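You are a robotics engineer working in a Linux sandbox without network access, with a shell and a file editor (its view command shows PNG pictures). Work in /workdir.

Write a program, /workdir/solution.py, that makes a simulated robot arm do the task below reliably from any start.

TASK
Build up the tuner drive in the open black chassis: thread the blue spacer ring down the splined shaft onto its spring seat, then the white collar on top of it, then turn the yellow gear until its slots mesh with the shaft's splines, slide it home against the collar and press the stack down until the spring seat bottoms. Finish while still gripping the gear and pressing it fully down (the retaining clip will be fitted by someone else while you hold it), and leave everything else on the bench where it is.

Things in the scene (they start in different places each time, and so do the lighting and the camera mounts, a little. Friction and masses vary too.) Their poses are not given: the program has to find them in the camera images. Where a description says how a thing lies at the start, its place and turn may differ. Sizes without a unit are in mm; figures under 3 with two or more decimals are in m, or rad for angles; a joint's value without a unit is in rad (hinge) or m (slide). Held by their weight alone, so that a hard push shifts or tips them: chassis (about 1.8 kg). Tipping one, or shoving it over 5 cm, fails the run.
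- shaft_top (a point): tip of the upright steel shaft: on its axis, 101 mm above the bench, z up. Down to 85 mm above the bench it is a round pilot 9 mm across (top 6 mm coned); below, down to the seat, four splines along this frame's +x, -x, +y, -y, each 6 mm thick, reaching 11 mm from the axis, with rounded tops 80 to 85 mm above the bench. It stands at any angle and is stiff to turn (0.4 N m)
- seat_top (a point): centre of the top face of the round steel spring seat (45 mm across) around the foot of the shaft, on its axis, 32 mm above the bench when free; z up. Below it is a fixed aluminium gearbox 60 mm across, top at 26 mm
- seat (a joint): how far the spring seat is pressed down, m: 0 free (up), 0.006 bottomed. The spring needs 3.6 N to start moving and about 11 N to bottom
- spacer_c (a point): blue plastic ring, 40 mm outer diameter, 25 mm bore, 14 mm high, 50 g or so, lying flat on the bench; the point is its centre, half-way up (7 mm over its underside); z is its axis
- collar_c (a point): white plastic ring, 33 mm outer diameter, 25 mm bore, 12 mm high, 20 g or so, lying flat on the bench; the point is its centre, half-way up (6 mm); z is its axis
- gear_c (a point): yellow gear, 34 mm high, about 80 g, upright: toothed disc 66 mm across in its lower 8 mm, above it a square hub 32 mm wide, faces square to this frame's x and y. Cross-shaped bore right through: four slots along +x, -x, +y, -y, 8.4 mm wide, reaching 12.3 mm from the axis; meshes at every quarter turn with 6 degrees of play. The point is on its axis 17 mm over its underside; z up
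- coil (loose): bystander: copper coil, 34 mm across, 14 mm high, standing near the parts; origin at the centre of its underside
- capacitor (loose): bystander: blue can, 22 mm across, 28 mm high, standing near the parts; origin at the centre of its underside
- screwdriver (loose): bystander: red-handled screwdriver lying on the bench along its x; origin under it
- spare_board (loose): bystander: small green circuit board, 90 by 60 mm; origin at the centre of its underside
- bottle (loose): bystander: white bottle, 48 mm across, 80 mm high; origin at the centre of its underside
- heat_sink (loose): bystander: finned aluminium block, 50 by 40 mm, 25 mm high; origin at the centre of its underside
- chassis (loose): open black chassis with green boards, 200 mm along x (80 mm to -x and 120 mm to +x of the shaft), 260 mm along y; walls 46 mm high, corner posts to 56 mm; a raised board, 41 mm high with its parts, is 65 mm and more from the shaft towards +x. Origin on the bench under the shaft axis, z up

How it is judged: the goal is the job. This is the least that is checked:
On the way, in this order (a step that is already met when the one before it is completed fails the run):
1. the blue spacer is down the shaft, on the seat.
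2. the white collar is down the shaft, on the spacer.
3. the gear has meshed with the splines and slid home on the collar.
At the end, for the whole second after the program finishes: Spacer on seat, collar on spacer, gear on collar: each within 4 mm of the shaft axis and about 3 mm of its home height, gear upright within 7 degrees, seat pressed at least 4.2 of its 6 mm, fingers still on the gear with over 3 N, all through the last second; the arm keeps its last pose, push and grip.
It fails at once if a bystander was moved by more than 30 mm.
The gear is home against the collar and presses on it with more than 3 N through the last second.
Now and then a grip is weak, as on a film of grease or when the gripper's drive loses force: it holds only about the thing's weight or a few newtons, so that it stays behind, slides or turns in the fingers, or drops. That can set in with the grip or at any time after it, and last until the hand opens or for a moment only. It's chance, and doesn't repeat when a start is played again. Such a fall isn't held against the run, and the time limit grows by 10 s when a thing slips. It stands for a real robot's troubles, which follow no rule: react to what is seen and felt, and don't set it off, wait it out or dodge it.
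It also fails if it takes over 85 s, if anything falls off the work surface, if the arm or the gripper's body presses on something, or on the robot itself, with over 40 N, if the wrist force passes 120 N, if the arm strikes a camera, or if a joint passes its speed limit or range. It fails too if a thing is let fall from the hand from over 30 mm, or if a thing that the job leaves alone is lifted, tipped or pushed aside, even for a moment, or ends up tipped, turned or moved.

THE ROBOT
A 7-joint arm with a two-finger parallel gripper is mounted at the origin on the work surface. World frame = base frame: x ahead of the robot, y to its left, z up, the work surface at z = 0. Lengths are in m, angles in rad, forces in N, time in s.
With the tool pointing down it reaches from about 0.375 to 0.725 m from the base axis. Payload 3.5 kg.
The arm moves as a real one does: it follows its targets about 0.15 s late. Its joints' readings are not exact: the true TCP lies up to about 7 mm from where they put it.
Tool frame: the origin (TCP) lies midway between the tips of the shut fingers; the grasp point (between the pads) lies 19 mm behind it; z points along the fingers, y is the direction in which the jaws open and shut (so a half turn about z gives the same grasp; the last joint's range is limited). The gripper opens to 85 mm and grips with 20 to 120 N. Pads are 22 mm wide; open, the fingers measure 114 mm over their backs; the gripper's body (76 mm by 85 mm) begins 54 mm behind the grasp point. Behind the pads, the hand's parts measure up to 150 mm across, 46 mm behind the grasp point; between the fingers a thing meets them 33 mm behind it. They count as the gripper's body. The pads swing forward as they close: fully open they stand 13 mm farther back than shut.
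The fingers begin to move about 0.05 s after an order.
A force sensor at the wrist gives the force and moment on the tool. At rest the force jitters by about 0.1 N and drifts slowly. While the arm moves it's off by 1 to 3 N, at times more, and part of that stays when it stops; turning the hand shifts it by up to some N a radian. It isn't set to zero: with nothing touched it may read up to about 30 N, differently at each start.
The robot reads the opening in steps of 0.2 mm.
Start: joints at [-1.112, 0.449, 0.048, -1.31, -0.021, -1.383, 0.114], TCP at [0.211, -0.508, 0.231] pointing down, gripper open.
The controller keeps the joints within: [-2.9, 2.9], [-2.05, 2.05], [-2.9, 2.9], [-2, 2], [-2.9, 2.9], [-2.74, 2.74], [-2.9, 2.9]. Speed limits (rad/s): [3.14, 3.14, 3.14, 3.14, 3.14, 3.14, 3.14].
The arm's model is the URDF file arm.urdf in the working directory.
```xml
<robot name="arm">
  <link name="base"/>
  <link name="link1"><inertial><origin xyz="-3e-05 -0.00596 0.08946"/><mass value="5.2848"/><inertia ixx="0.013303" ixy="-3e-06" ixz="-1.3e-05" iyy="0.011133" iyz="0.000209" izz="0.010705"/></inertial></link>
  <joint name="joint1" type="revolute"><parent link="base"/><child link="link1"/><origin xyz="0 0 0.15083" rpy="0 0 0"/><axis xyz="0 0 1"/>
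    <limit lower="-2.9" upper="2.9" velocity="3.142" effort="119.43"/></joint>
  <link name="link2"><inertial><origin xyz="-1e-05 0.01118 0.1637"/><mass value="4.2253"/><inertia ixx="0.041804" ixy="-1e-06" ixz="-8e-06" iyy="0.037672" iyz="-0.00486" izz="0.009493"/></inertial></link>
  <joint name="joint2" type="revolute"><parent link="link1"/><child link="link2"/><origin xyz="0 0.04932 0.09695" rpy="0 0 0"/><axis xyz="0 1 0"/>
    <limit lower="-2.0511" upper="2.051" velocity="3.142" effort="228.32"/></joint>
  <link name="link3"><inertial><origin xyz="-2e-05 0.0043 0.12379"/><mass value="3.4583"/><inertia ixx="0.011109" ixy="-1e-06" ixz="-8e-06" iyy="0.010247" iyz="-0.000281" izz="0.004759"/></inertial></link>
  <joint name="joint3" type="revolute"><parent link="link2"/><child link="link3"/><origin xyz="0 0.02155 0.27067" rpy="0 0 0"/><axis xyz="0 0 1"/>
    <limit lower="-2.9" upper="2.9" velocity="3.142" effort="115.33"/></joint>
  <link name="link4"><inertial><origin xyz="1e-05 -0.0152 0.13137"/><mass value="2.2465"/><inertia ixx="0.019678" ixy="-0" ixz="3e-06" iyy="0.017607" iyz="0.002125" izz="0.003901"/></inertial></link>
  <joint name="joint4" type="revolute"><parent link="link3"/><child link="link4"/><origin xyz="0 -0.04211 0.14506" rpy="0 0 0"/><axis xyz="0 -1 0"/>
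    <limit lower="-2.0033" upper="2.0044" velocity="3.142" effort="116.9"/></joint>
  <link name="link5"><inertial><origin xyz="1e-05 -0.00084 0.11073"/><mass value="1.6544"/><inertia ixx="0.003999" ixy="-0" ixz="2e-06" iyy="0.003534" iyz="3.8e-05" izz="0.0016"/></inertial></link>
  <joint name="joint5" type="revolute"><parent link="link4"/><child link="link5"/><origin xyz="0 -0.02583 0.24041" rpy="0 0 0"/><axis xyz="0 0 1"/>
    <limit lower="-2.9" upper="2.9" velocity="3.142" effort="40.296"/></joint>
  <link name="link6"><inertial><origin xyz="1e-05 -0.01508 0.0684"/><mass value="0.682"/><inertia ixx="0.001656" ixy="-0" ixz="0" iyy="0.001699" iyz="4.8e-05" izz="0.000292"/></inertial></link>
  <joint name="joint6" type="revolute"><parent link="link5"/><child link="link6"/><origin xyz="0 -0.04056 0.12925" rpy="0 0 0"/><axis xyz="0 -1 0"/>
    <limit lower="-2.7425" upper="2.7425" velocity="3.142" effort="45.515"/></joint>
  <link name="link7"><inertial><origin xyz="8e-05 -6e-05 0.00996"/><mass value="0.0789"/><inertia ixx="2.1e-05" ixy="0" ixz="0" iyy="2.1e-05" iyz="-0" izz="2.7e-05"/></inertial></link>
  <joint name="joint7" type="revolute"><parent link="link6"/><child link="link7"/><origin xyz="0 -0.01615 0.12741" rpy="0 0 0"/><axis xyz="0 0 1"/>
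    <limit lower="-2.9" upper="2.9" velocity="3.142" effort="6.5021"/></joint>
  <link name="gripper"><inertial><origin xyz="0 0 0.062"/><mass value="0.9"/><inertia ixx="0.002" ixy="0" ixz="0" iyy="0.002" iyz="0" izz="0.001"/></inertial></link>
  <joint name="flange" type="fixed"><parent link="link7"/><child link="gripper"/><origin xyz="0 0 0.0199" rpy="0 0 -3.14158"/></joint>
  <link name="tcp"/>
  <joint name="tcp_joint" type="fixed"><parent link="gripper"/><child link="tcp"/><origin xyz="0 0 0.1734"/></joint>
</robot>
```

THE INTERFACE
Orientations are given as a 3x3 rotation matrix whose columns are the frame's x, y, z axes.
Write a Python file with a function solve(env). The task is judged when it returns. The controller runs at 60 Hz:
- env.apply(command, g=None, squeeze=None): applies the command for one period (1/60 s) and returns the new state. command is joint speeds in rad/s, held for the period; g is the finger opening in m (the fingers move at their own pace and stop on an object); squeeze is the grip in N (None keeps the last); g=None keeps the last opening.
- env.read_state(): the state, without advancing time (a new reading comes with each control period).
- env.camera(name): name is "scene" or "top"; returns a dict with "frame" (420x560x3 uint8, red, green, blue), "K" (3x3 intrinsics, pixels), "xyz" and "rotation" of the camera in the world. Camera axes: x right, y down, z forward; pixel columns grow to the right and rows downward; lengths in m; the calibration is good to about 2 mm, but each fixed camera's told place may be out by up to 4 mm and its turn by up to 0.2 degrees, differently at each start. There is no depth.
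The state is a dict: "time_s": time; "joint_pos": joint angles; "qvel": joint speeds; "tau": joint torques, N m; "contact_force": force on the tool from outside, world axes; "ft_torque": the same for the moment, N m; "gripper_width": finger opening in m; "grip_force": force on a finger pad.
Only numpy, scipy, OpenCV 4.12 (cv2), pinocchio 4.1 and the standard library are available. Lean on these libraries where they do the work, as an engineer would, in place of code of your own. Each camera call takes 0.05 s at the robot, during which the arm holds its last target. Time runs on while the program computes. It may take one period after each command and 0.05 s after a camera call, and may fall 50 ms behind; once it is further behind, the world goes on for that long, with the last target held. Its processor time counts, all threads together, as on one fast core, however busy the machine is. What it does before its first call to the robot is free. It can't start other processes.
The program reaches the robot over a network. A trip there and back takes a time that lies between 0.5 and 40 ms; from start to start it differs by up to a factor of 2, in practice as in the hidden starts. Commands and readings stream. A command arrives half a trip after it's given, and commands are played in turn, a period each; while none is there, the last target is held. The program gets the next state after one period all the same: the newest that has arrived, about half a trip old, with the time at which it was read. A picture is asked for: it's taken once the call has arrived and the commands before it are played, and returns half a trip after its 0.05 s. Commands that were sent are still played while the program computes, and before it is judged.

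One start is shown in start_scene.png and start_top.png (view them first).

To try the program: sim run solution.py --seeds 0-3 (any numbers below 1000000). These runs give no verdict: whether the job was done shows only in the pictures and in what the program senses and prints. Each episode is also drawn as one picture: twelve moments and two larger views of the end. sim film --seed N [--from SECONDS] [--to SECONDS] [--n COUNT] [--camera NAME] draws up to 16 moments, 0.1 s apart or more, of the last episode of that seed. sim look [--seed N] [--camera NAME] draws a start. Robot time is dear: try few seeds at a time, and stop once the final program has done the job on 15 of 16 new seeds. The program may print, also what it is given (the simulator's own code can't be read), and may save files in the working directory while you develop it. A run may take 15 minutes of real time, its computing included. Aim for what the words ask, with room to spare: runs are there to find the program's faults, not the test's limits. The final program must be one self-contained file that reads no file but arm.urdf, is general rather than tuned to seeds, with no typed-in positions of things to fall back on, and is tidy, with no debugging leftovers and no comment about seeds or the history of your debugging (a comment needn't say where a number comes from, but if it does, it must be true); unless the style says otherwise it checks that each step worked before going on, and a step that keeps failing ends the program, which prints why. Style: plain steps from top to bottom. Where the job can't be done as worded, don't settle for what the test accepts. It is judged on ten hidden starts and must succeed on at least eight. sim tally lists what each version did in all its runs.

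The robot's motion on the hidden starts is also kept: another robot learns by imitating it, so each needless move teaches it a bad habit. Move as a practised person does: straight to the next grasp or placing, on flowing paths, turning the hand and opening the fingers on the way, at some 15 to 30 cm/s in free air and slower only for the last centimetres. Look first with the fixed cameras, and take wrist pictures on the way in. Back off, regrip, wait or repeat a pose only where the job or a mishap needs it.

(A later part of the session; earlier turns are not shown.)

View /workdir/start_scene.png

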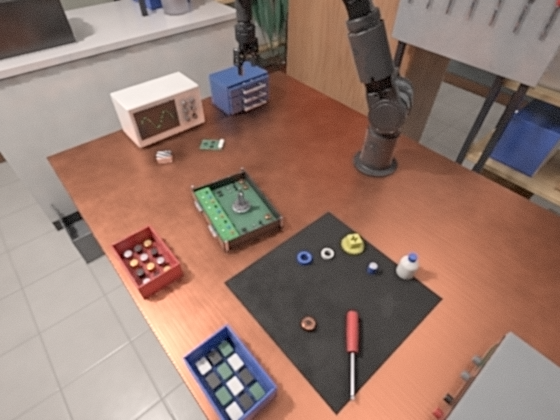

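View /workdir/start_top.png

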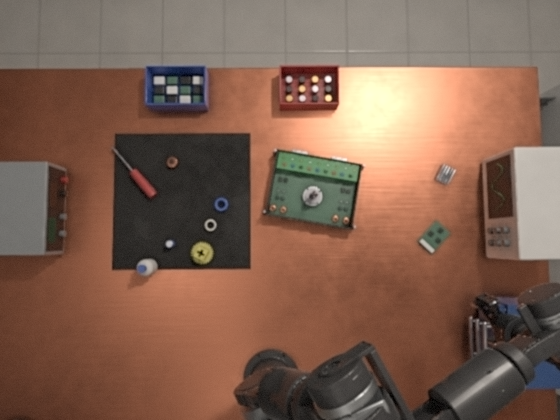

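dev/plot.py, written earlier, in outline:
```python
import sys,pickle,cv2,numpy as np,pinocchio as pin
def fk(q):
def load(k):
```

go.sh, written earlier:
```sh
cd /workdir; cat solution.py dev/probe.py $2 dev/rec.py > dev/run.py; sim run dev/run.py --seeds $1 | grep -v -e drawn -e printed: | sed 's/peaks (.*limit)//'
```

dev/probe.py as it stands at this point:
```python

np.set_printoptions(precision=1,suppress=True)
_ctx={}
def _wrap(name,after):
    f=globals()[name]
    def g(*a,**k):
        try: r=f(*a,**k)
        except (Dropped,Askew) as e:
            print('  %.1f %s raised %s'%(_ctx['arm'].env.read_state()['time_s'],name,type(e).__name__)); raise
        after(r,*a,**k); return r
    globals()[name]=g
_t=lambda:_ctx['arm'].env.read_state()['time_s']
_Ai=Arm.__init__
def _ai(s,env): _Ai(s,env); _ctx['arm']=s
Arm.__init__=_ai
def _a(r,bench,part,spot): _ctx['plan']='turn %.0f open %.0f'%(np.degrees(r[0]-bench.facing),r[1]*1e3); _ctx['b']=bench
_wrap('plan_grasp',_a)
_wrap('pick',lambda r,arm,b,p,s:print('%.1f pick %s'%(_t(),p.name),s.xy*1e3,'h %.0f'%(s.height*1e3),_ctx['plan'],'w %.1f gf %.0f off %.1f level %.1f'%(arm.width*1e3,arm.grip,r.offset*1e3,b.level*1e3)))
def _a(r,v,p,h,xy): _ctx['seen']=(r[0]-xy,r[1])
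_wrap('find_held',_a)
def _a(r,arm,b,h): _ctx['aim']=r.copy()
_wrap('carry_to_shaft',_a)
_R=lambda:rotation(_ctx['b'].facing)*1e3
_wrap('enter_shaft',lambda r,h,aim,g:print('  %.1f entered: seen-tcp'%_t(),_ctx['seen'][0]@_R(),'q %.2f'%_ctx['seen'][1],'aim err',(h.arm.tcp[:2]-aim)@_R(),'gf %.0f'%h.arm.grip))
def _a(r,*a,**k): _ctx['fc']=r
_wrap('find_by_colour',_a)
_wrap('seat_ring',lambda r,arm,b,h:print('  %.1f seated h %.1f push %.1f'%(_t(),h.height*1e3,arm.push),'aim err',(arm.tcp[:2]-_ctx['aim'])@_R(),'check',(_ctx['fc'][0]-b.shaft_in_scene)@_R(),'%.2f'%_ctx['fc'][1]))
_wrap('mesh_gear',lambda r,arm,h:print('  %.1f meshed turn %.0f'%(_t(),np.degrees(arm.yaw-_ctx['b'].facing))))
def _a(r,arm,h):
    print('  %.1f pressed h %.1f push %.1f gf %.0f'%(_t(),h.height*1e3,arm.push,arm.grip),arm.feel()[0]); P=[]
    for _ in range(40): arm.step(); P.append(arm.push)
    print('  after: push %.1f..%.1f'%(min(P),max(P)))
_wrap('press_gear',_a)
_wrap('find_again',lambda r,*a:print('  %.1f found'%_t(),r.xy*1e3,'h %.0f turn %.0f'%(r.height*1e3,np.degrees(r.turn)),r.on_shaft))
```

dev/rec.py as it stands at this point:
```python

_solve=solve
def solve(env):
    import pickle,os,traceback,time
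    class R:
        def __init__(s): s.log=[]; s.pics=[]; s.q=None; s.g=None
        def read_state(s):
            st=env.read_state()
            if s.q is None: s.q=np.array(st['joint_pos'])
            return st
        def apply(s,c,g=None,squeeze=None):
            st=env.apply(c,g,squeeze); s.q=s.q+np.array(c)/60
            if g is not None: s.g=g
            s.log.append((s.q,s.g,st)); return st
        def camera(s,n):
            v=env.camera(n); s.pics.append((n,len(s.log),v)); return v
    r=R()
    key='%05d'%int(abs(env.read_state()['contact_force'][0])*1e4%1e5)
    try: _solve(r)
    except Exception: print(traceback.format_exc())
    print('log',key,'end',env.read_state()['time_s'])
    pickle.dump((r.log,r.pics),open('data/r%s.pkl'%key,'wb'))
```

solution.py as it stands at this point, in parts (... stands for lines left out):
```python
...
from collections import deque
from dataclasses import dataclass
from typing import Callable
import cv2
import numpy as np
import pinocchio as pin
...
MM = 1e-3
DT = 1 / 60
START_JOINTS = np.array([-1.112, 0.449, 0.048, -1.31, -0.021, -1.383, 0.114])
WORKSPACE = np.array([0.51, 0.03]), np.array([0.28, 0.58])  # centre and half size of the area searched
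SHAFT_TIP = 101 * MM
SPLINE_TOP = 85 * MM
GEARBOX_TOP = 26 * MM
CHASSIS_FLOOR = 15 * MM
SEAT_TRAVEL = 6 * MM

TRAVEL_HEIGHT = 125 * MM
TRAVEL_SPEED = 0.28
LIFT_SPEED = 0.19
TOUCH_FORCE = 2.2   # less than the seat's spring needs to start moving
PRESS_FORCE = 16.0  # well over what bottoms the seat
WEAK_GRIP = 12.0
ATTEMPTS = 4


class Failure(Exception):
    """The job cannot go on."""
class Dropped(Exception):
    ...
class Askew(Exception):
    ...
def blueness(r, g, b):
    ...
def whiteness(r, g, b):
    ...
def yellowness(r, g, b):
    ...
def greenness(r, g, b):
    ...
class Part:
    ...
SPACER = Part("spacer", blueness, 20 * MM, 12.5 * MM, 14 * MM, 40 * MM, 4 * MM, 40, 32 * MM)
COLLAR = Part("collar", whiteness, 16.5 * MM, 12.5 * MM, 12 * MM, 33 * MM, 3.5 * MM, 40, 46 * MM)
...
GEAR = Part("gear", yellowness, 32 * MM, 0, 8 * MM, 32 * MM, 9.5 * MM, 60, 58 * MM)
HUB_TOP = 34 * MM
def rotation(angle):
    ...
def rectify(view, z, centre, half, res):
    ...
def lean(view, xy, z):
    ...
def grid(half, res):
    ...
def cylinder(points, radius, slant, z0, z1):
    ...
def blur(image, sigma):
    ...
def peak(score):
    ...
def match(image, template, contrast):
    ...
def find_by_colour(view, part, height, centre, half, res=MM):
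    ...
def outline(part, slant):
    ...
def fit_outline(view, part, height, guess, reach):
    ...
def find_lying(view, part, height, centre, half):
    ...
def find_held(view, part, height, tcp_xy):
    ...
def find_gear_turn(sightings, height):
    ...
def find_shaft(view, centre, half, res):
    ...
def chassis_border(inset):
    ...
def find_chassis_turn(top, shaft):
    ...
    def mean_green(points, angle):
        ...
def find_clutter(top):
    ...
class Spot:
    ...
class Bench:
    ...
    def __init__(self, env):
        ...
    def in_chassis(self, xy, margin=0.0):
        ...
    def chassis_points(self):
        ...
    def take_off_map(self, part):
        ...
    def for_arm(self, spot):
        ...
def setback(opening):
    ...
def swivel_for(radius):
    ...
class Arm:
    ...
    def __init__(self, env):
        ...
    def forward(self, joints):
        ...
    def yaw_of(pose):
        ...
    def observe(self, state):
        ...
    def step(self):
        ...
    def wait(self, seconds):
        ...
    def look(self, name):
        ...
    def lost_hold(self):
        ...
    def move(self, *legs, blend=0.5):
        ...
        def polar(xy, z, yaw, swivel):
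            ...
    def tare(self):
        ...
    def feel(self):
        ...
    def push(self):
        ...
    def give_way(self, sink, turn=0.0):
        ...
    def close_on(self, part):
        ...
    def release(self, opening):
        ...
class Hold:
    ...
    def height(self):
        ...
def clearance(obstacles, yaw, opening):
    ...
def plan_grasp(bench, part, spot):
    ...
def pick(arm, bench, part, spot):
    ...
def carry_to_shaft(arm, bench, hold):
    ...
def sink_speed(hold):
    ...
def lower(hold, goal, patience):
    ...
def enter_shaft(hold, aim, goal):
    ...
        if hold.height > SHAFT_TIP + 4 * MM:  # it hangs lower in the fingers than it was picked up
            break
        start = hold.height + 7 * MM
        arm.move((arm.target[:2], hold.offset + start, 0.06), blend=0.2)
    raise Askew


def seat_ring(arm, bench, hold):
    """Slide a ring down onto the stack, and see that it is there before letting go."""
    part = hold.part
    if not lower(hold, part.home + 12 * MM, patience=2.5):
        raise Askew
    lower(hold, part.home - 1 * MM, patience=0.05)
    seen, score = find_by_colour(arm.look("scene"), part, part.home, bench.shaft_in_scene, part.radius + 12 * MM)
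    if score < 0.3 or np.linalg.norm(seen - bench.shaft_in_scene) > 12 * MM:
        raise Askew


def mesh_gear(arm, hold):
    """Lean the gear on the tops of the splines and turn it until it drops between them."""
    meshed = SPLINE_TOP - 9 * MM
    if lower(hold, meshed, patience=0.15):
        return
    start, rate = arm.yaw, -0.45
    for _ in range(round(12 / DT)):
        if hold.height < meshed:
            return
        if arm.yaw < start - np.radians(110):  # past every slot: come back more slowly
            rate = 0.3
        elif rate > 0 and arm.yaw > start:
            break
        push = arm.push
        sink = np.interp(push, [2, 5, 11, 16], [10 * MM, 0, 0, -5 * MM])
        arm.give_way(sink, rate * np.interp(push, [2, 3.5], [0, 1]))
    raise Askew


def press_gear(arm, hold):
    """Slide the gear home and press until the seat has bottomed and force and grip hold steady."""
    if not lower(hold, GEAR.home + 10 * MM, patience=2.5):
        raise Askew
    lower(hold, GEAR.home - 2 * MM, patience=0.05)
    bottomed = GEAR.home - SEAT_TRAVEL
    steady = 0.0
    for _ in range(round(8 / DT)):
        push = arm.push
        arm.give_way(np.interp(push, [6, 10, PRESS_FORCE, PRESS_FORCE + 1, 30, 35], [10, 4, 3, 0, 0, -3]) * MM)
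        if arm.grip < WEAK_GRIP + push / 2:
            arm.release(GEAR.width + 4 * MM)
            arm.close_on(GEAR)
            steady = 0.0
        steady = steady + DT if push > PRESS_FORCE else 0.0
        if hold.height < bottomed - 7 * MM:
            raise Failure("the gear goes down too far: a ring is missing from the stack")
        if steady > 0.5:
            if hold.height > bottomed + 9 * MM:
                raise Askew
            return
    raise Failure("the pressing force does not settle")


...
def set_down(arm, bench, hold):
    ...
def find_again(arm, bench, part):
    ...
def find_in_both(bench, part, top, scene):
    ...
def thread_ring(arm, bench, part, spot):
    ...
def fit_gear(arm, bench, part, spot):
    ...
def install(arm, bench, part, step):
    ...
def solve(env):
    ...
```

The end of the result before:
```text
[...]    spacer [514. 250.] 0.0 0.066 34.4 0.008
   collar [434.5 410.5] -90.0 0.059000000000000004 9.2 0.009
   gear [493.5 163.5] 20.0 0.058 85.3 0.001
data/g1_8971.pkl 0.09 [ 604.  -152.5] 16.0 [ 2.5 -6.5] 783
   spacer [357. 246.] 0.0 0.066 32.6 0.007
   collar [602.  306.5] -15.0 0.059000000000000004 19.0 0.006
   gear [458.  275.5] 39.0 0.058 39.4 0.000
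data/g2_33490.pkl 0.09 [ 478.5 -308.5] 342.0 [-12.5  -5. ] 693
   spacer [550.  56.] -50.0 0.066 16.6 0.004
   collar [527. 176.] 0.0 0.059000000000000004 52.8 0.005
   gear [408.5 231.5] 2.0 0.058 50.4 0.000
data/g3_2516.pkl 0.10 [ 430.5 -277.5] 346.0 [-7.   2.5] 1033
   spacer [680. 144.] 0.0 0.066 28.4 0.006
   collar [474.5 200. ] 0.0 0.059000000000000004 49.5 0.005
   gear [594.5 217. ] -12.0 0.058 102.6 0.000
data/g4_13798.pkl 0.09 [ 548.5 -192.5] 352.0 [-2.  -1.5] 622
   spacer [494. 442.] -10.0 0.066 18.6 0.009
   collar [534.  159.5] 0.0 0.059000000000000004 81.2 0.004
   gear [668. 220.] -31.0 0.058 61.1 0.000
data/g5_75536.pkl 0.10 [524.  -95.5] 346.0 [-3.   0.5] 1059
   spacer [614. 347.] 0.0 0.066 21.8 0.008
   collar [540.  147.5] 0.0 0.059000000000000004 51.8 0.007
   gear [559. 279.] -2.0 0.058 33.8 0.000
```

```bash
cd /workdir; bash dev/go.sh 0-3
```

```text
seed 0: ran (81.68 s, 0.17 s of it while the program computed)
  : {'wrist_N': 17.32, 'joint_speed': 0.33}
    5.3 pick spacer [550.  56.] h 0 turn -40 open 66 w 38.1 gf 40 off 3.1 level 1.3
      10.6 entered: seen-tcp [-12.4  -0. ] q 0.96 aim err [ 0.2 -0.1] gf 40
      12.0 seated h 30.1 push 4.2 aim err [ 0.1 -0.1] check [8.8 4.8] 0.87
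    16.3 pick collar [527. 176.] h 0 turn 0 open 59 w 30.1 gf 40 off 4.5 level 1.3
      21.9 entered: seen-tcp [-11.    0.2] q 0.71 aim err [ 0.2 -0.3] gf 40
      23.0 seat_ring raised Askew
    The collar would not go on and was set down.
      31.3 found [531. 174.] h 0 turn 0 False
    33.1 pick collar [531. 174.] h 0 turn 0 open 59 w 30.1 gf 41 off 4.4 level 1.3
      38.8 entered: seen-tcp [-10.5   0.5] q 0.77 aim err [ 0.1 -0.5] gf 28
      39.9 seat_ring raised Askew
    The collar would not go on and was set down.
      48.2 found [530.5 174. ] h 0 turn 0 False
    50.0 pick collar [530.5 174. ] h 0 turn 0 open 59 w 30.1 gf 40 off 4.5 level 1.3
      55.7 entered: seen-tcp [-8.1  0.1] q 0.70 aim err [ 1.4 -0.6] gf 40
      56.8 seat_ring raised Askew
    The collar would not go on and was set down.
      65.1 found [530.5 174. ] h 0 turn 0 False
    66.9 pick collar [530.5 174. ] h 0 turn 0 open 59 w 30.1 gf 41 off 4.4 level 1.3
      72.5 entered: seen-tcp [-9.2  1.2] q 0.68 aim err [ 0.2 -0.2] gf 40
      73.7 seat_ring raised Askew
    The collar would not go on and was set down.
    Stopped: the collar was not fitted in 4 attempts.
    log 33490 end 80.2583
seed 1: ran (58.38 s, 0.12 s of it while the program computed)
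  : {'wrist_N': 26.5, 'joint_speed': 0.22}
    5.9 pick spacer [357. 246.] h 0 turn 0 open 66 w 38.1 gf 40 off 2.9 level 0.8
      13.0 entered: seen-tcp [ 4.  -6.7] q 0.83 aim err [ 9.6 -3.4] gf 40
      14.4 seated h 31.2 push 4.6 aim err [10.2 -3.1] check [ 7.2 -0.8] 0.79
    18.5 pick collar [602.  306.5] h 0 turn -15 open 59 w 30.9 gf 39 off 4.1 level 0.8
      24.0 entered: seen-tcp [-4.  -5.4] q 0.73 aim err [ 0.2 -0. ] gf 40
      25.1 seat_ring raised Askew
    The collar would not go on and was set down.
      33.2 found [603. 304.] h 0 turn 0 False
    35.1 pick collar [603. 304.] h 0 turn -10 open 59 w 30.9 gf 39 off 4.1 level 0.8
      40.6 entered: seen-tcp [-2.9 -3.2] q 0.49 aim err [ 0.2 -0. ] gf 40
      41.7 seated h 44.6 push 3.8 aim err [ 0.1 -0.1] check [ 0.5 -3.1] 0.37
    45.7 pick gear [458.  275.5] h 0 turn 39 open 58 w 30.9 gf 63 off 10.1 level 0.8
      50.2 entered: seen-tcp [-3.8 -1.4] q 0.89 aim err [0.2 0.1] gf 61
      54.0 meshed turn -60
      56.3 pressed h 51.9 push 26.6 gf 64 [-0.4  0.5]
      after: push 26.5..26.7
    The drive is built up and held down with 27 N.
    log 08971 end 57.0
seed 2: ran (82.59 s, 0.17 s of it while the program computed)
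  : {'wrist_N': 14.86, 'joint_speed': 0.18}
    5.9 pick spacer [680. 144.] h 0 turn 0 open 66 w 38.1 gf 40 off 3.3 level 1.7
      11.6 entered: seen-tcp [ 2.3 -1.2] q 0.96 aim err [ 0.2 -0.1] gf 40
      13.0 seated h 30.1 push 3.8 aim err [ 0.2 -0.2] check [6.1 1.6] 0.88
    17.2 pick collar [474. 200.] h 0 turn 0 open 59 w 30.6 gf 39 off 4.9 level 1.7
      22.9 entered: seen-tcp [-0.9 -2.3] q 0.89 aim err [ 0.7 -0.1] gf 40
      24.0 seat_ring raised Askew
    The collar would not go on and was set down.
      32.3 found [478.5 196. ] h 0 turn 0 False
    34.1 pick collar [478.5 196. ] h 0 turn 0 open 59 w 30.6 gf 38 off 4.9 level 1.7
      39.8 entered: seen-tcp [-1.4 -1.5] q 0.93 aim err [ 0.1 -0.1] gf 40
      40.9 seat_ring raised Askew
    The collar would not go on and was set down.
      49.1 found [479.5 197.5] h 0 turn 0 False
    51.0 pick collar [479.5 197.5] h 0 turn 0 open 59 w 30.6 gf 39 off 4.9 level 1.7
      56.6 entered: seen-tcp [-0.6 -1. ] q 0.92 aim err [ 0.6 -0.1] gf 40
      57.7 seat_ring raised Askew
    The collar would not go on and was set down.
      66.0 found [479. 197.] h 0 turn 0 False
    67.8 pick collar [479. 197.] h 0 turn 0 open 59 w 30.4 gf 39 off 4.9 level 1.7
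      73.5 entered: seen-tcp [-1.3 -0.8] q 0.93 aim err [ 0.2 -0.1] gf 40
      74.6 seat_ring raised Askew
    The collar would not go on and was set down.
    Stopped: the collar was not fitted in 4 attempts.
    log 02516 end 81.1583
seed 3: ran (39.36 s, 0.07 s of it while the program computed)
  : {'wrist_N': 29.39, 'joint_speed': 0.37}
    6.0 pick spacer [514. 250.] h 0 turn 0 open 66 w 37.8 gf 40 off 3.2 level 1.4
      11.7 entered: seen-tcp [-1.8 -3.3] q 0.96 aim err [0.3 0.4] gf 40
      13.1 seated h 30.1 push 4.7 aim err [0.1 0.9] check [ 7.7 -1.1] 0.76
    18.0 pick collar [434.5 410.5] h 0 turn -90 open 59 w 30.4 gf 39 off 4.6 level 1.4
      24.4 entered: seen-tcp [-10.6  -4.7] q 0.93 aim err [ 0.8 -0. ] gf 40
      25.5 seated h 44.3 push 4.0 aim err [ 0.3 -0.1] check [-0.3 -1.4] 0.72
    29.3 pick gear [493.5 163.5] h 0 turn 20 open 58 w 30.9 gf 63 off 10.6 level 1.4
      33.6 entered: seen-tcp [ 0.2 -5.5] q 0.82 aim err [0.3 0.3] gf 61
      35.1 meshed turn -3
      37.4 pressed h 51.6 push 28.6 gf 65 [0.9 2.3]
      after: push 27.9..28.5
    The drive is built up and held down with 28 N.
    log 30013 end 38.0417
4 run
```

```bash
cd /workdir; cat > dev/crops.py <<'E'
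import sys;sys.path.insert(0,'dev')
from plot import *
rows=[]
for k in sys.argv[1:]:
    d,pics=load(k); r=[]
    for n,i,v in pics:
        if n!='scene' or i==0 or d['w'][i-1]>.042: continue
        P=v['K']@v['rotation'].T@(d['m'][i-1][:3]/1e3-v['xyz']); u,w=(P[:2]/P[2]).astype(int)
        r.append(cv2.resize(v['frame'][w-22:w+20,u-16:u+16],None,fx=8,fy=8,interpolation=cv2.INTER_CUBIC))
    rows.append(np.hstack((r+[r[0]*0]*9)[:7]))
cv2.imwrite('data/z1.png',np.vstack(rows)[:,:,::-1])
E
python dev/crops.py 33490 08971 02516 30013; python dev/plot.py 08971 49.5 57; mkdir -p data/a; cp data/r*.pkl data/a
```

View /workdir/data/z1.png

View /workdir/data/p.png

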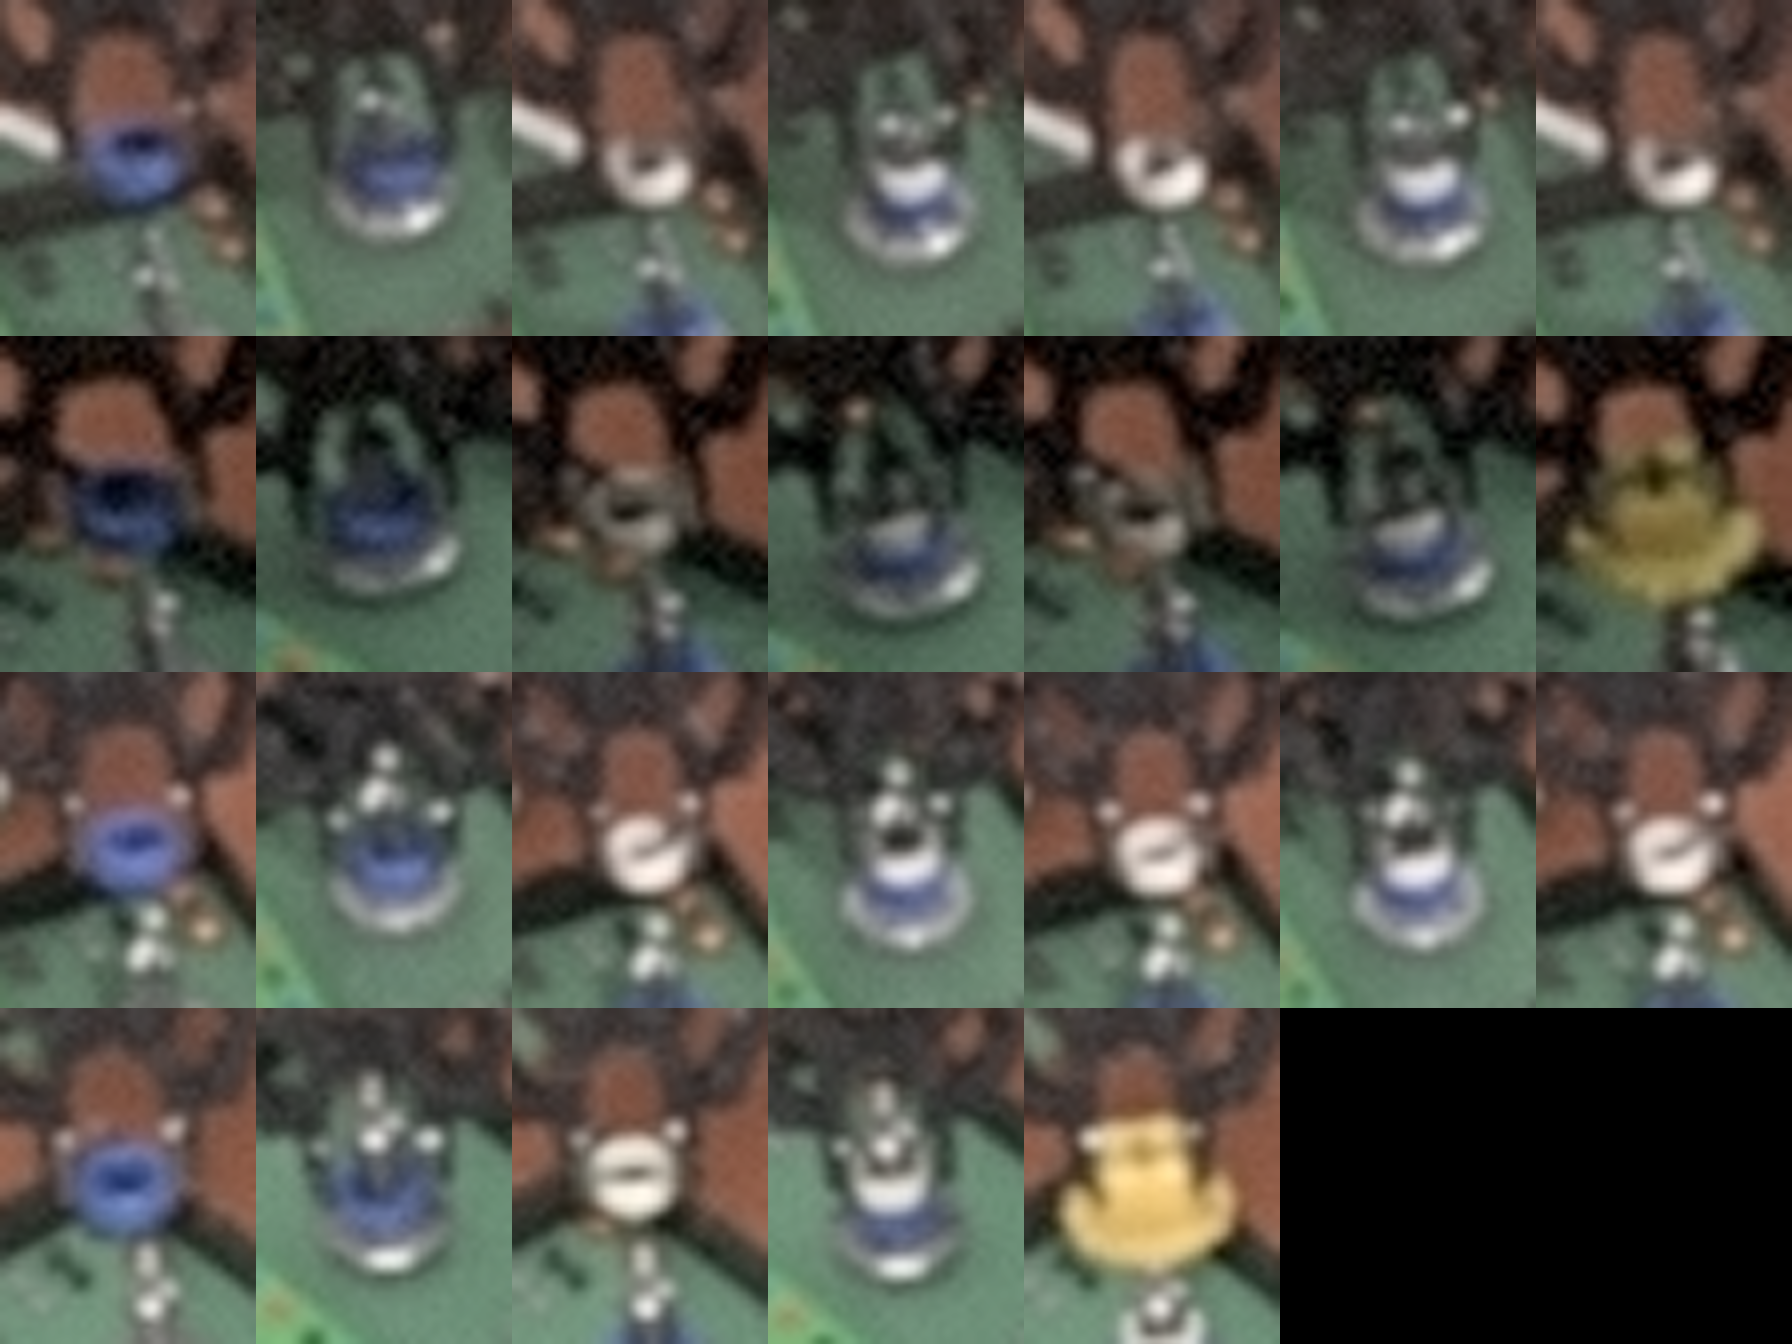

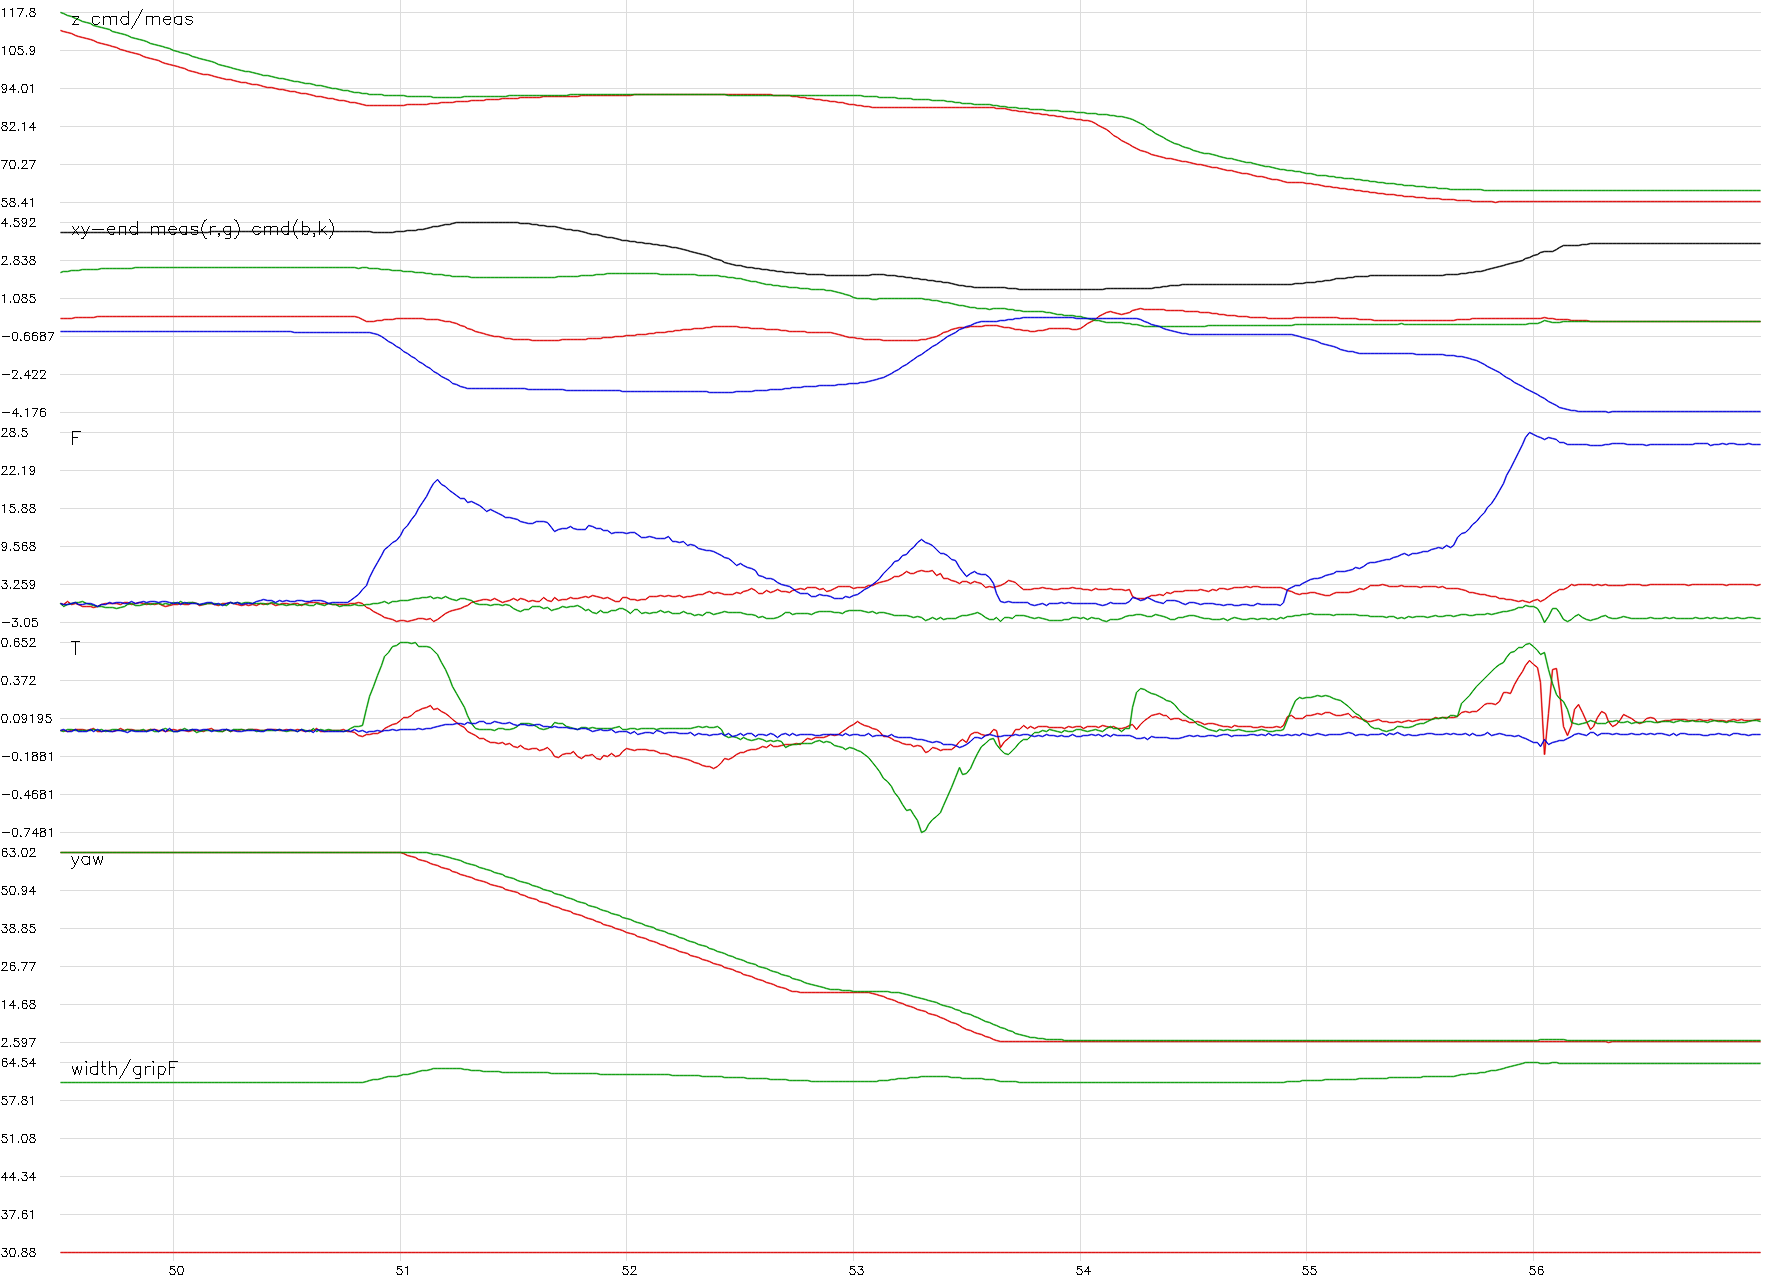

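```bash
cd /workdir; python - <<'E'
s=open('solution.py').read()
a=s.index("def seat_ring"); b=s.index("def mesh_gear")
s=s[:a]+'''def seat_ring(arm, bench, hold):
    """Slide a ring down until it is felt to meet the stack, at about the height where it should."""
    part = hold.part
    if not lower(hold, part.home + 12 * MM, patience=2.5):
        raise Askew
    if lower(hold, part.home - 9 * MM, patience=0.05):
        raise Failure(f"there is nothing for the {part.name} to rest on")


'''+s[b:]
s=s.replace("arm.give_way(np.interp(push, [6, 10, PRESS_FORCE, PRESS_FORCE + 1, 30, 35], [10, 4, 3, 0, 0, -3]) * MM)","arm.give_way(np.interp(push, [5, 9, PRESS_FORCE, PRESS_FORCE + 1, 30, 35], [10, 4, 2, 0, 0, -3]) * MM)").replace("PRESS_FORCE = 16.0","PRESS_FORCE = 15.0")
open('solution.py','w').write(s)
s=open('dev/probe.py').read()
s=s.replace(""",'check',(_ctx['fc'][0]-b.shaft_in_scene)@_R(),'%.2f'%_ctx['fc'][1]))""","))")
open('dev/probe.py','w').write(s)
s=open('dev/rec.py').read()
s=s.replace("    try: _solve","    key+='_%d'%len([f for f in os.listdir('data') if f.startswith('r'+key)])\n    try: _solve")
open('dev/rec.py','w').write(s)
E
bash dev/go.sh 4-8
```

```text
seed 4: ran (42.92 s, 0.12 s of it while the program computed)
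  : {'wrist_N': 28.14, 'joint_speed': 0.17}
    6.5 pick spacer [614. 347.] h 0 turn 0 open 66 w 38.1 gf 40 off 3.5 level 1.8
      12.2 entered: seen-tcp [-5.8 -6. ] q 0.88 aim err [-1.2 -1.6] gf 40
      13.6 seated h 30.4 push 3.8 aim err [-3.1 -3.1]
    16.9 pick collar [540.  147.5] h 0 turn 0 open 59 w 30.1 gf 41 off 5.0 level 1.8
      21.7 entered: seen-tcp [-6.1 -5.3] q 0.81 aim err [0.2 0. ] gf 40
      22.7 seated h 45.0 push 3.7 aim err [ 0.2 -0.1]
    26.4 pick gear [559. 279.] h 0 turn -2 open 58 w 30.9 gf 64 off 11.2 level 1.8
      30.6 entered: seen-tcp [-13.1  -2.8] q 0.49 aim err [0.  0.4] gf 62
      38.5 meshed turn -66
      40.9 pressed h 51.3 push 26.6 gf 66 [0.  1.9]
      after: push 26.3..26.6
    The drive is built up and held down with 26 N.
    log 75536_0 end 41.5583
seed 5: ran (39.25 s, 0.08 s of it while the program computed)
  : {'wrist_N': 26.72, 'joint_speed': 0.25}
    6.9 pick spacer [494. 442.] h 0 turn -10 open 66 w 37.6 gf 41 off 3.4 level 1.7
      13.6 entered: seen-tcp [-6.  -2.3] q 0.91 aim err [1.4 2.2] gf 44
      14.9 seated h 31.7 push 4.3 aim err [2.9 2.5]
    18.6 pick collar [534.  159.5] h 0 turn 0 open 59 w 30.1 gf 41 off 4.9 level 1.7
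      23.8 entered: seen-tcp [-6.9 -6.1] q 0.80 aim err [ 0.2 -0. ] gf 40
      24.8 seated h 45.3 push 3.4 aim err [0.2 0. ]
    28.7 pick gear [668. 220.] h 0 turn -31 open 58 w 30.9 gf 64 off 11.2 level 1.7
      33.1 entered: seen-tcp [-6.7 -2.2] q 0.80 aim err [ 0.3 -0.1] gf 63
      34.8 meshed turn -12
      37.3 pressed h 51.2 push 26.0 gf 66 [-0.1  0.1]
      after: push 25.7..25.9
    The drive is built up and held down with 26 N.
    log 13798_0 end 37.925
seed 6: ran (37.38 s, 0.07 s of it while the program computed)
  : {'wrist_N': 27.83, 'joint_speed': 0.27}
    6.8 pick spacer [568. 403.] h 0 turn 0 open 66 w 38.1 gf 40 off 3.4 level 1.8
      12.8 entered: seen-tcp [-5.3 -8.8] q 0.90 aim err [ 0.5 -1. ] gf 40
      14.2 seated h 30.5 push 4.0 aim err [ 0.7 -2.2]
    18.0 pick collar [419.5 167.5] h 0 turn 0 open 59 w 30.1 gf 39 off 5.0 level 1.8
      23.1 entered: seen-tcp [-7.3 -7.5] q 0.85 aim err [0.3 0. ] gf 3
      24.0 seated h 47.3 push 3.0 aim err [-1.1 -0.4]
    27.3 pick gear [480.  87.] h 0 turn -16 open 58 w 30.9 gf 63 off 11.1 level 1.8
      31.0 entered: seen-tcp [-7.  -3.5] q 0.77 aim err [0.2 0.1] gf 61
      33.0 meshed turn -18
      35.4 pressed h 51.8 push 26.8 gf 64 [0.  0.2]
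      after: push 26.6..26.8
    The drive is built up and held down with 27 N.
    log 32250_0 end 36.0417
seed 7: ran (34.73 s, 0.08 s of it while the program computed)
  : {'wrist_N': 27.4, 'joint_speed': 0.19}
    5.5 pick spacer [553. 116.] h 0 turn 0 open 66 w 37.6 gf 41 off 3.2 level 1.3
      10.4 entered: seen-tcp [-3.9 -3.4] q 0.91 aim err [ 0.3 -0.1] gf 41
      11.8 seated h 31.2 push 3.8 aim err [ 0.3 -0.1]
    15.4 pick collar [474. 149.] h 0 turn 0 open 59 w 30.4 gf 39 off 4.6 level 1.3
      20.5 entered: seen-tcp [-3.8 -2.4] q 0.83 aim err [2.  0.2] gf 40
      21.5 seated h 46.0 push 4.0 aim err [ 1.8 -0.3]
    25.2 pick gear [539. 230.] h 0 turn -10 open 58 w 30.9 gf 64 off 10.8 level 1.3
      29.4 entered: seen-tcp [-6.1 -4.7] q 0.82 aim err [0.7 0.2] gf 62
      30.4 meshed turn -0
      32.7 pressed h 51.7 push 26.8 gf 65 [0.4 2.3]
      after: push 26.3..26.8
    The drive is built up and held down with 26 N.
    log 17785_0 end 33.4083
seed 8: ran (1.43 s)
  : {'wrist_N': 0.01, 'joint_speed': 0.0}
    Stopped: the shaft is not to be seen.
    log 01640_0 end 0.125
5 run
```

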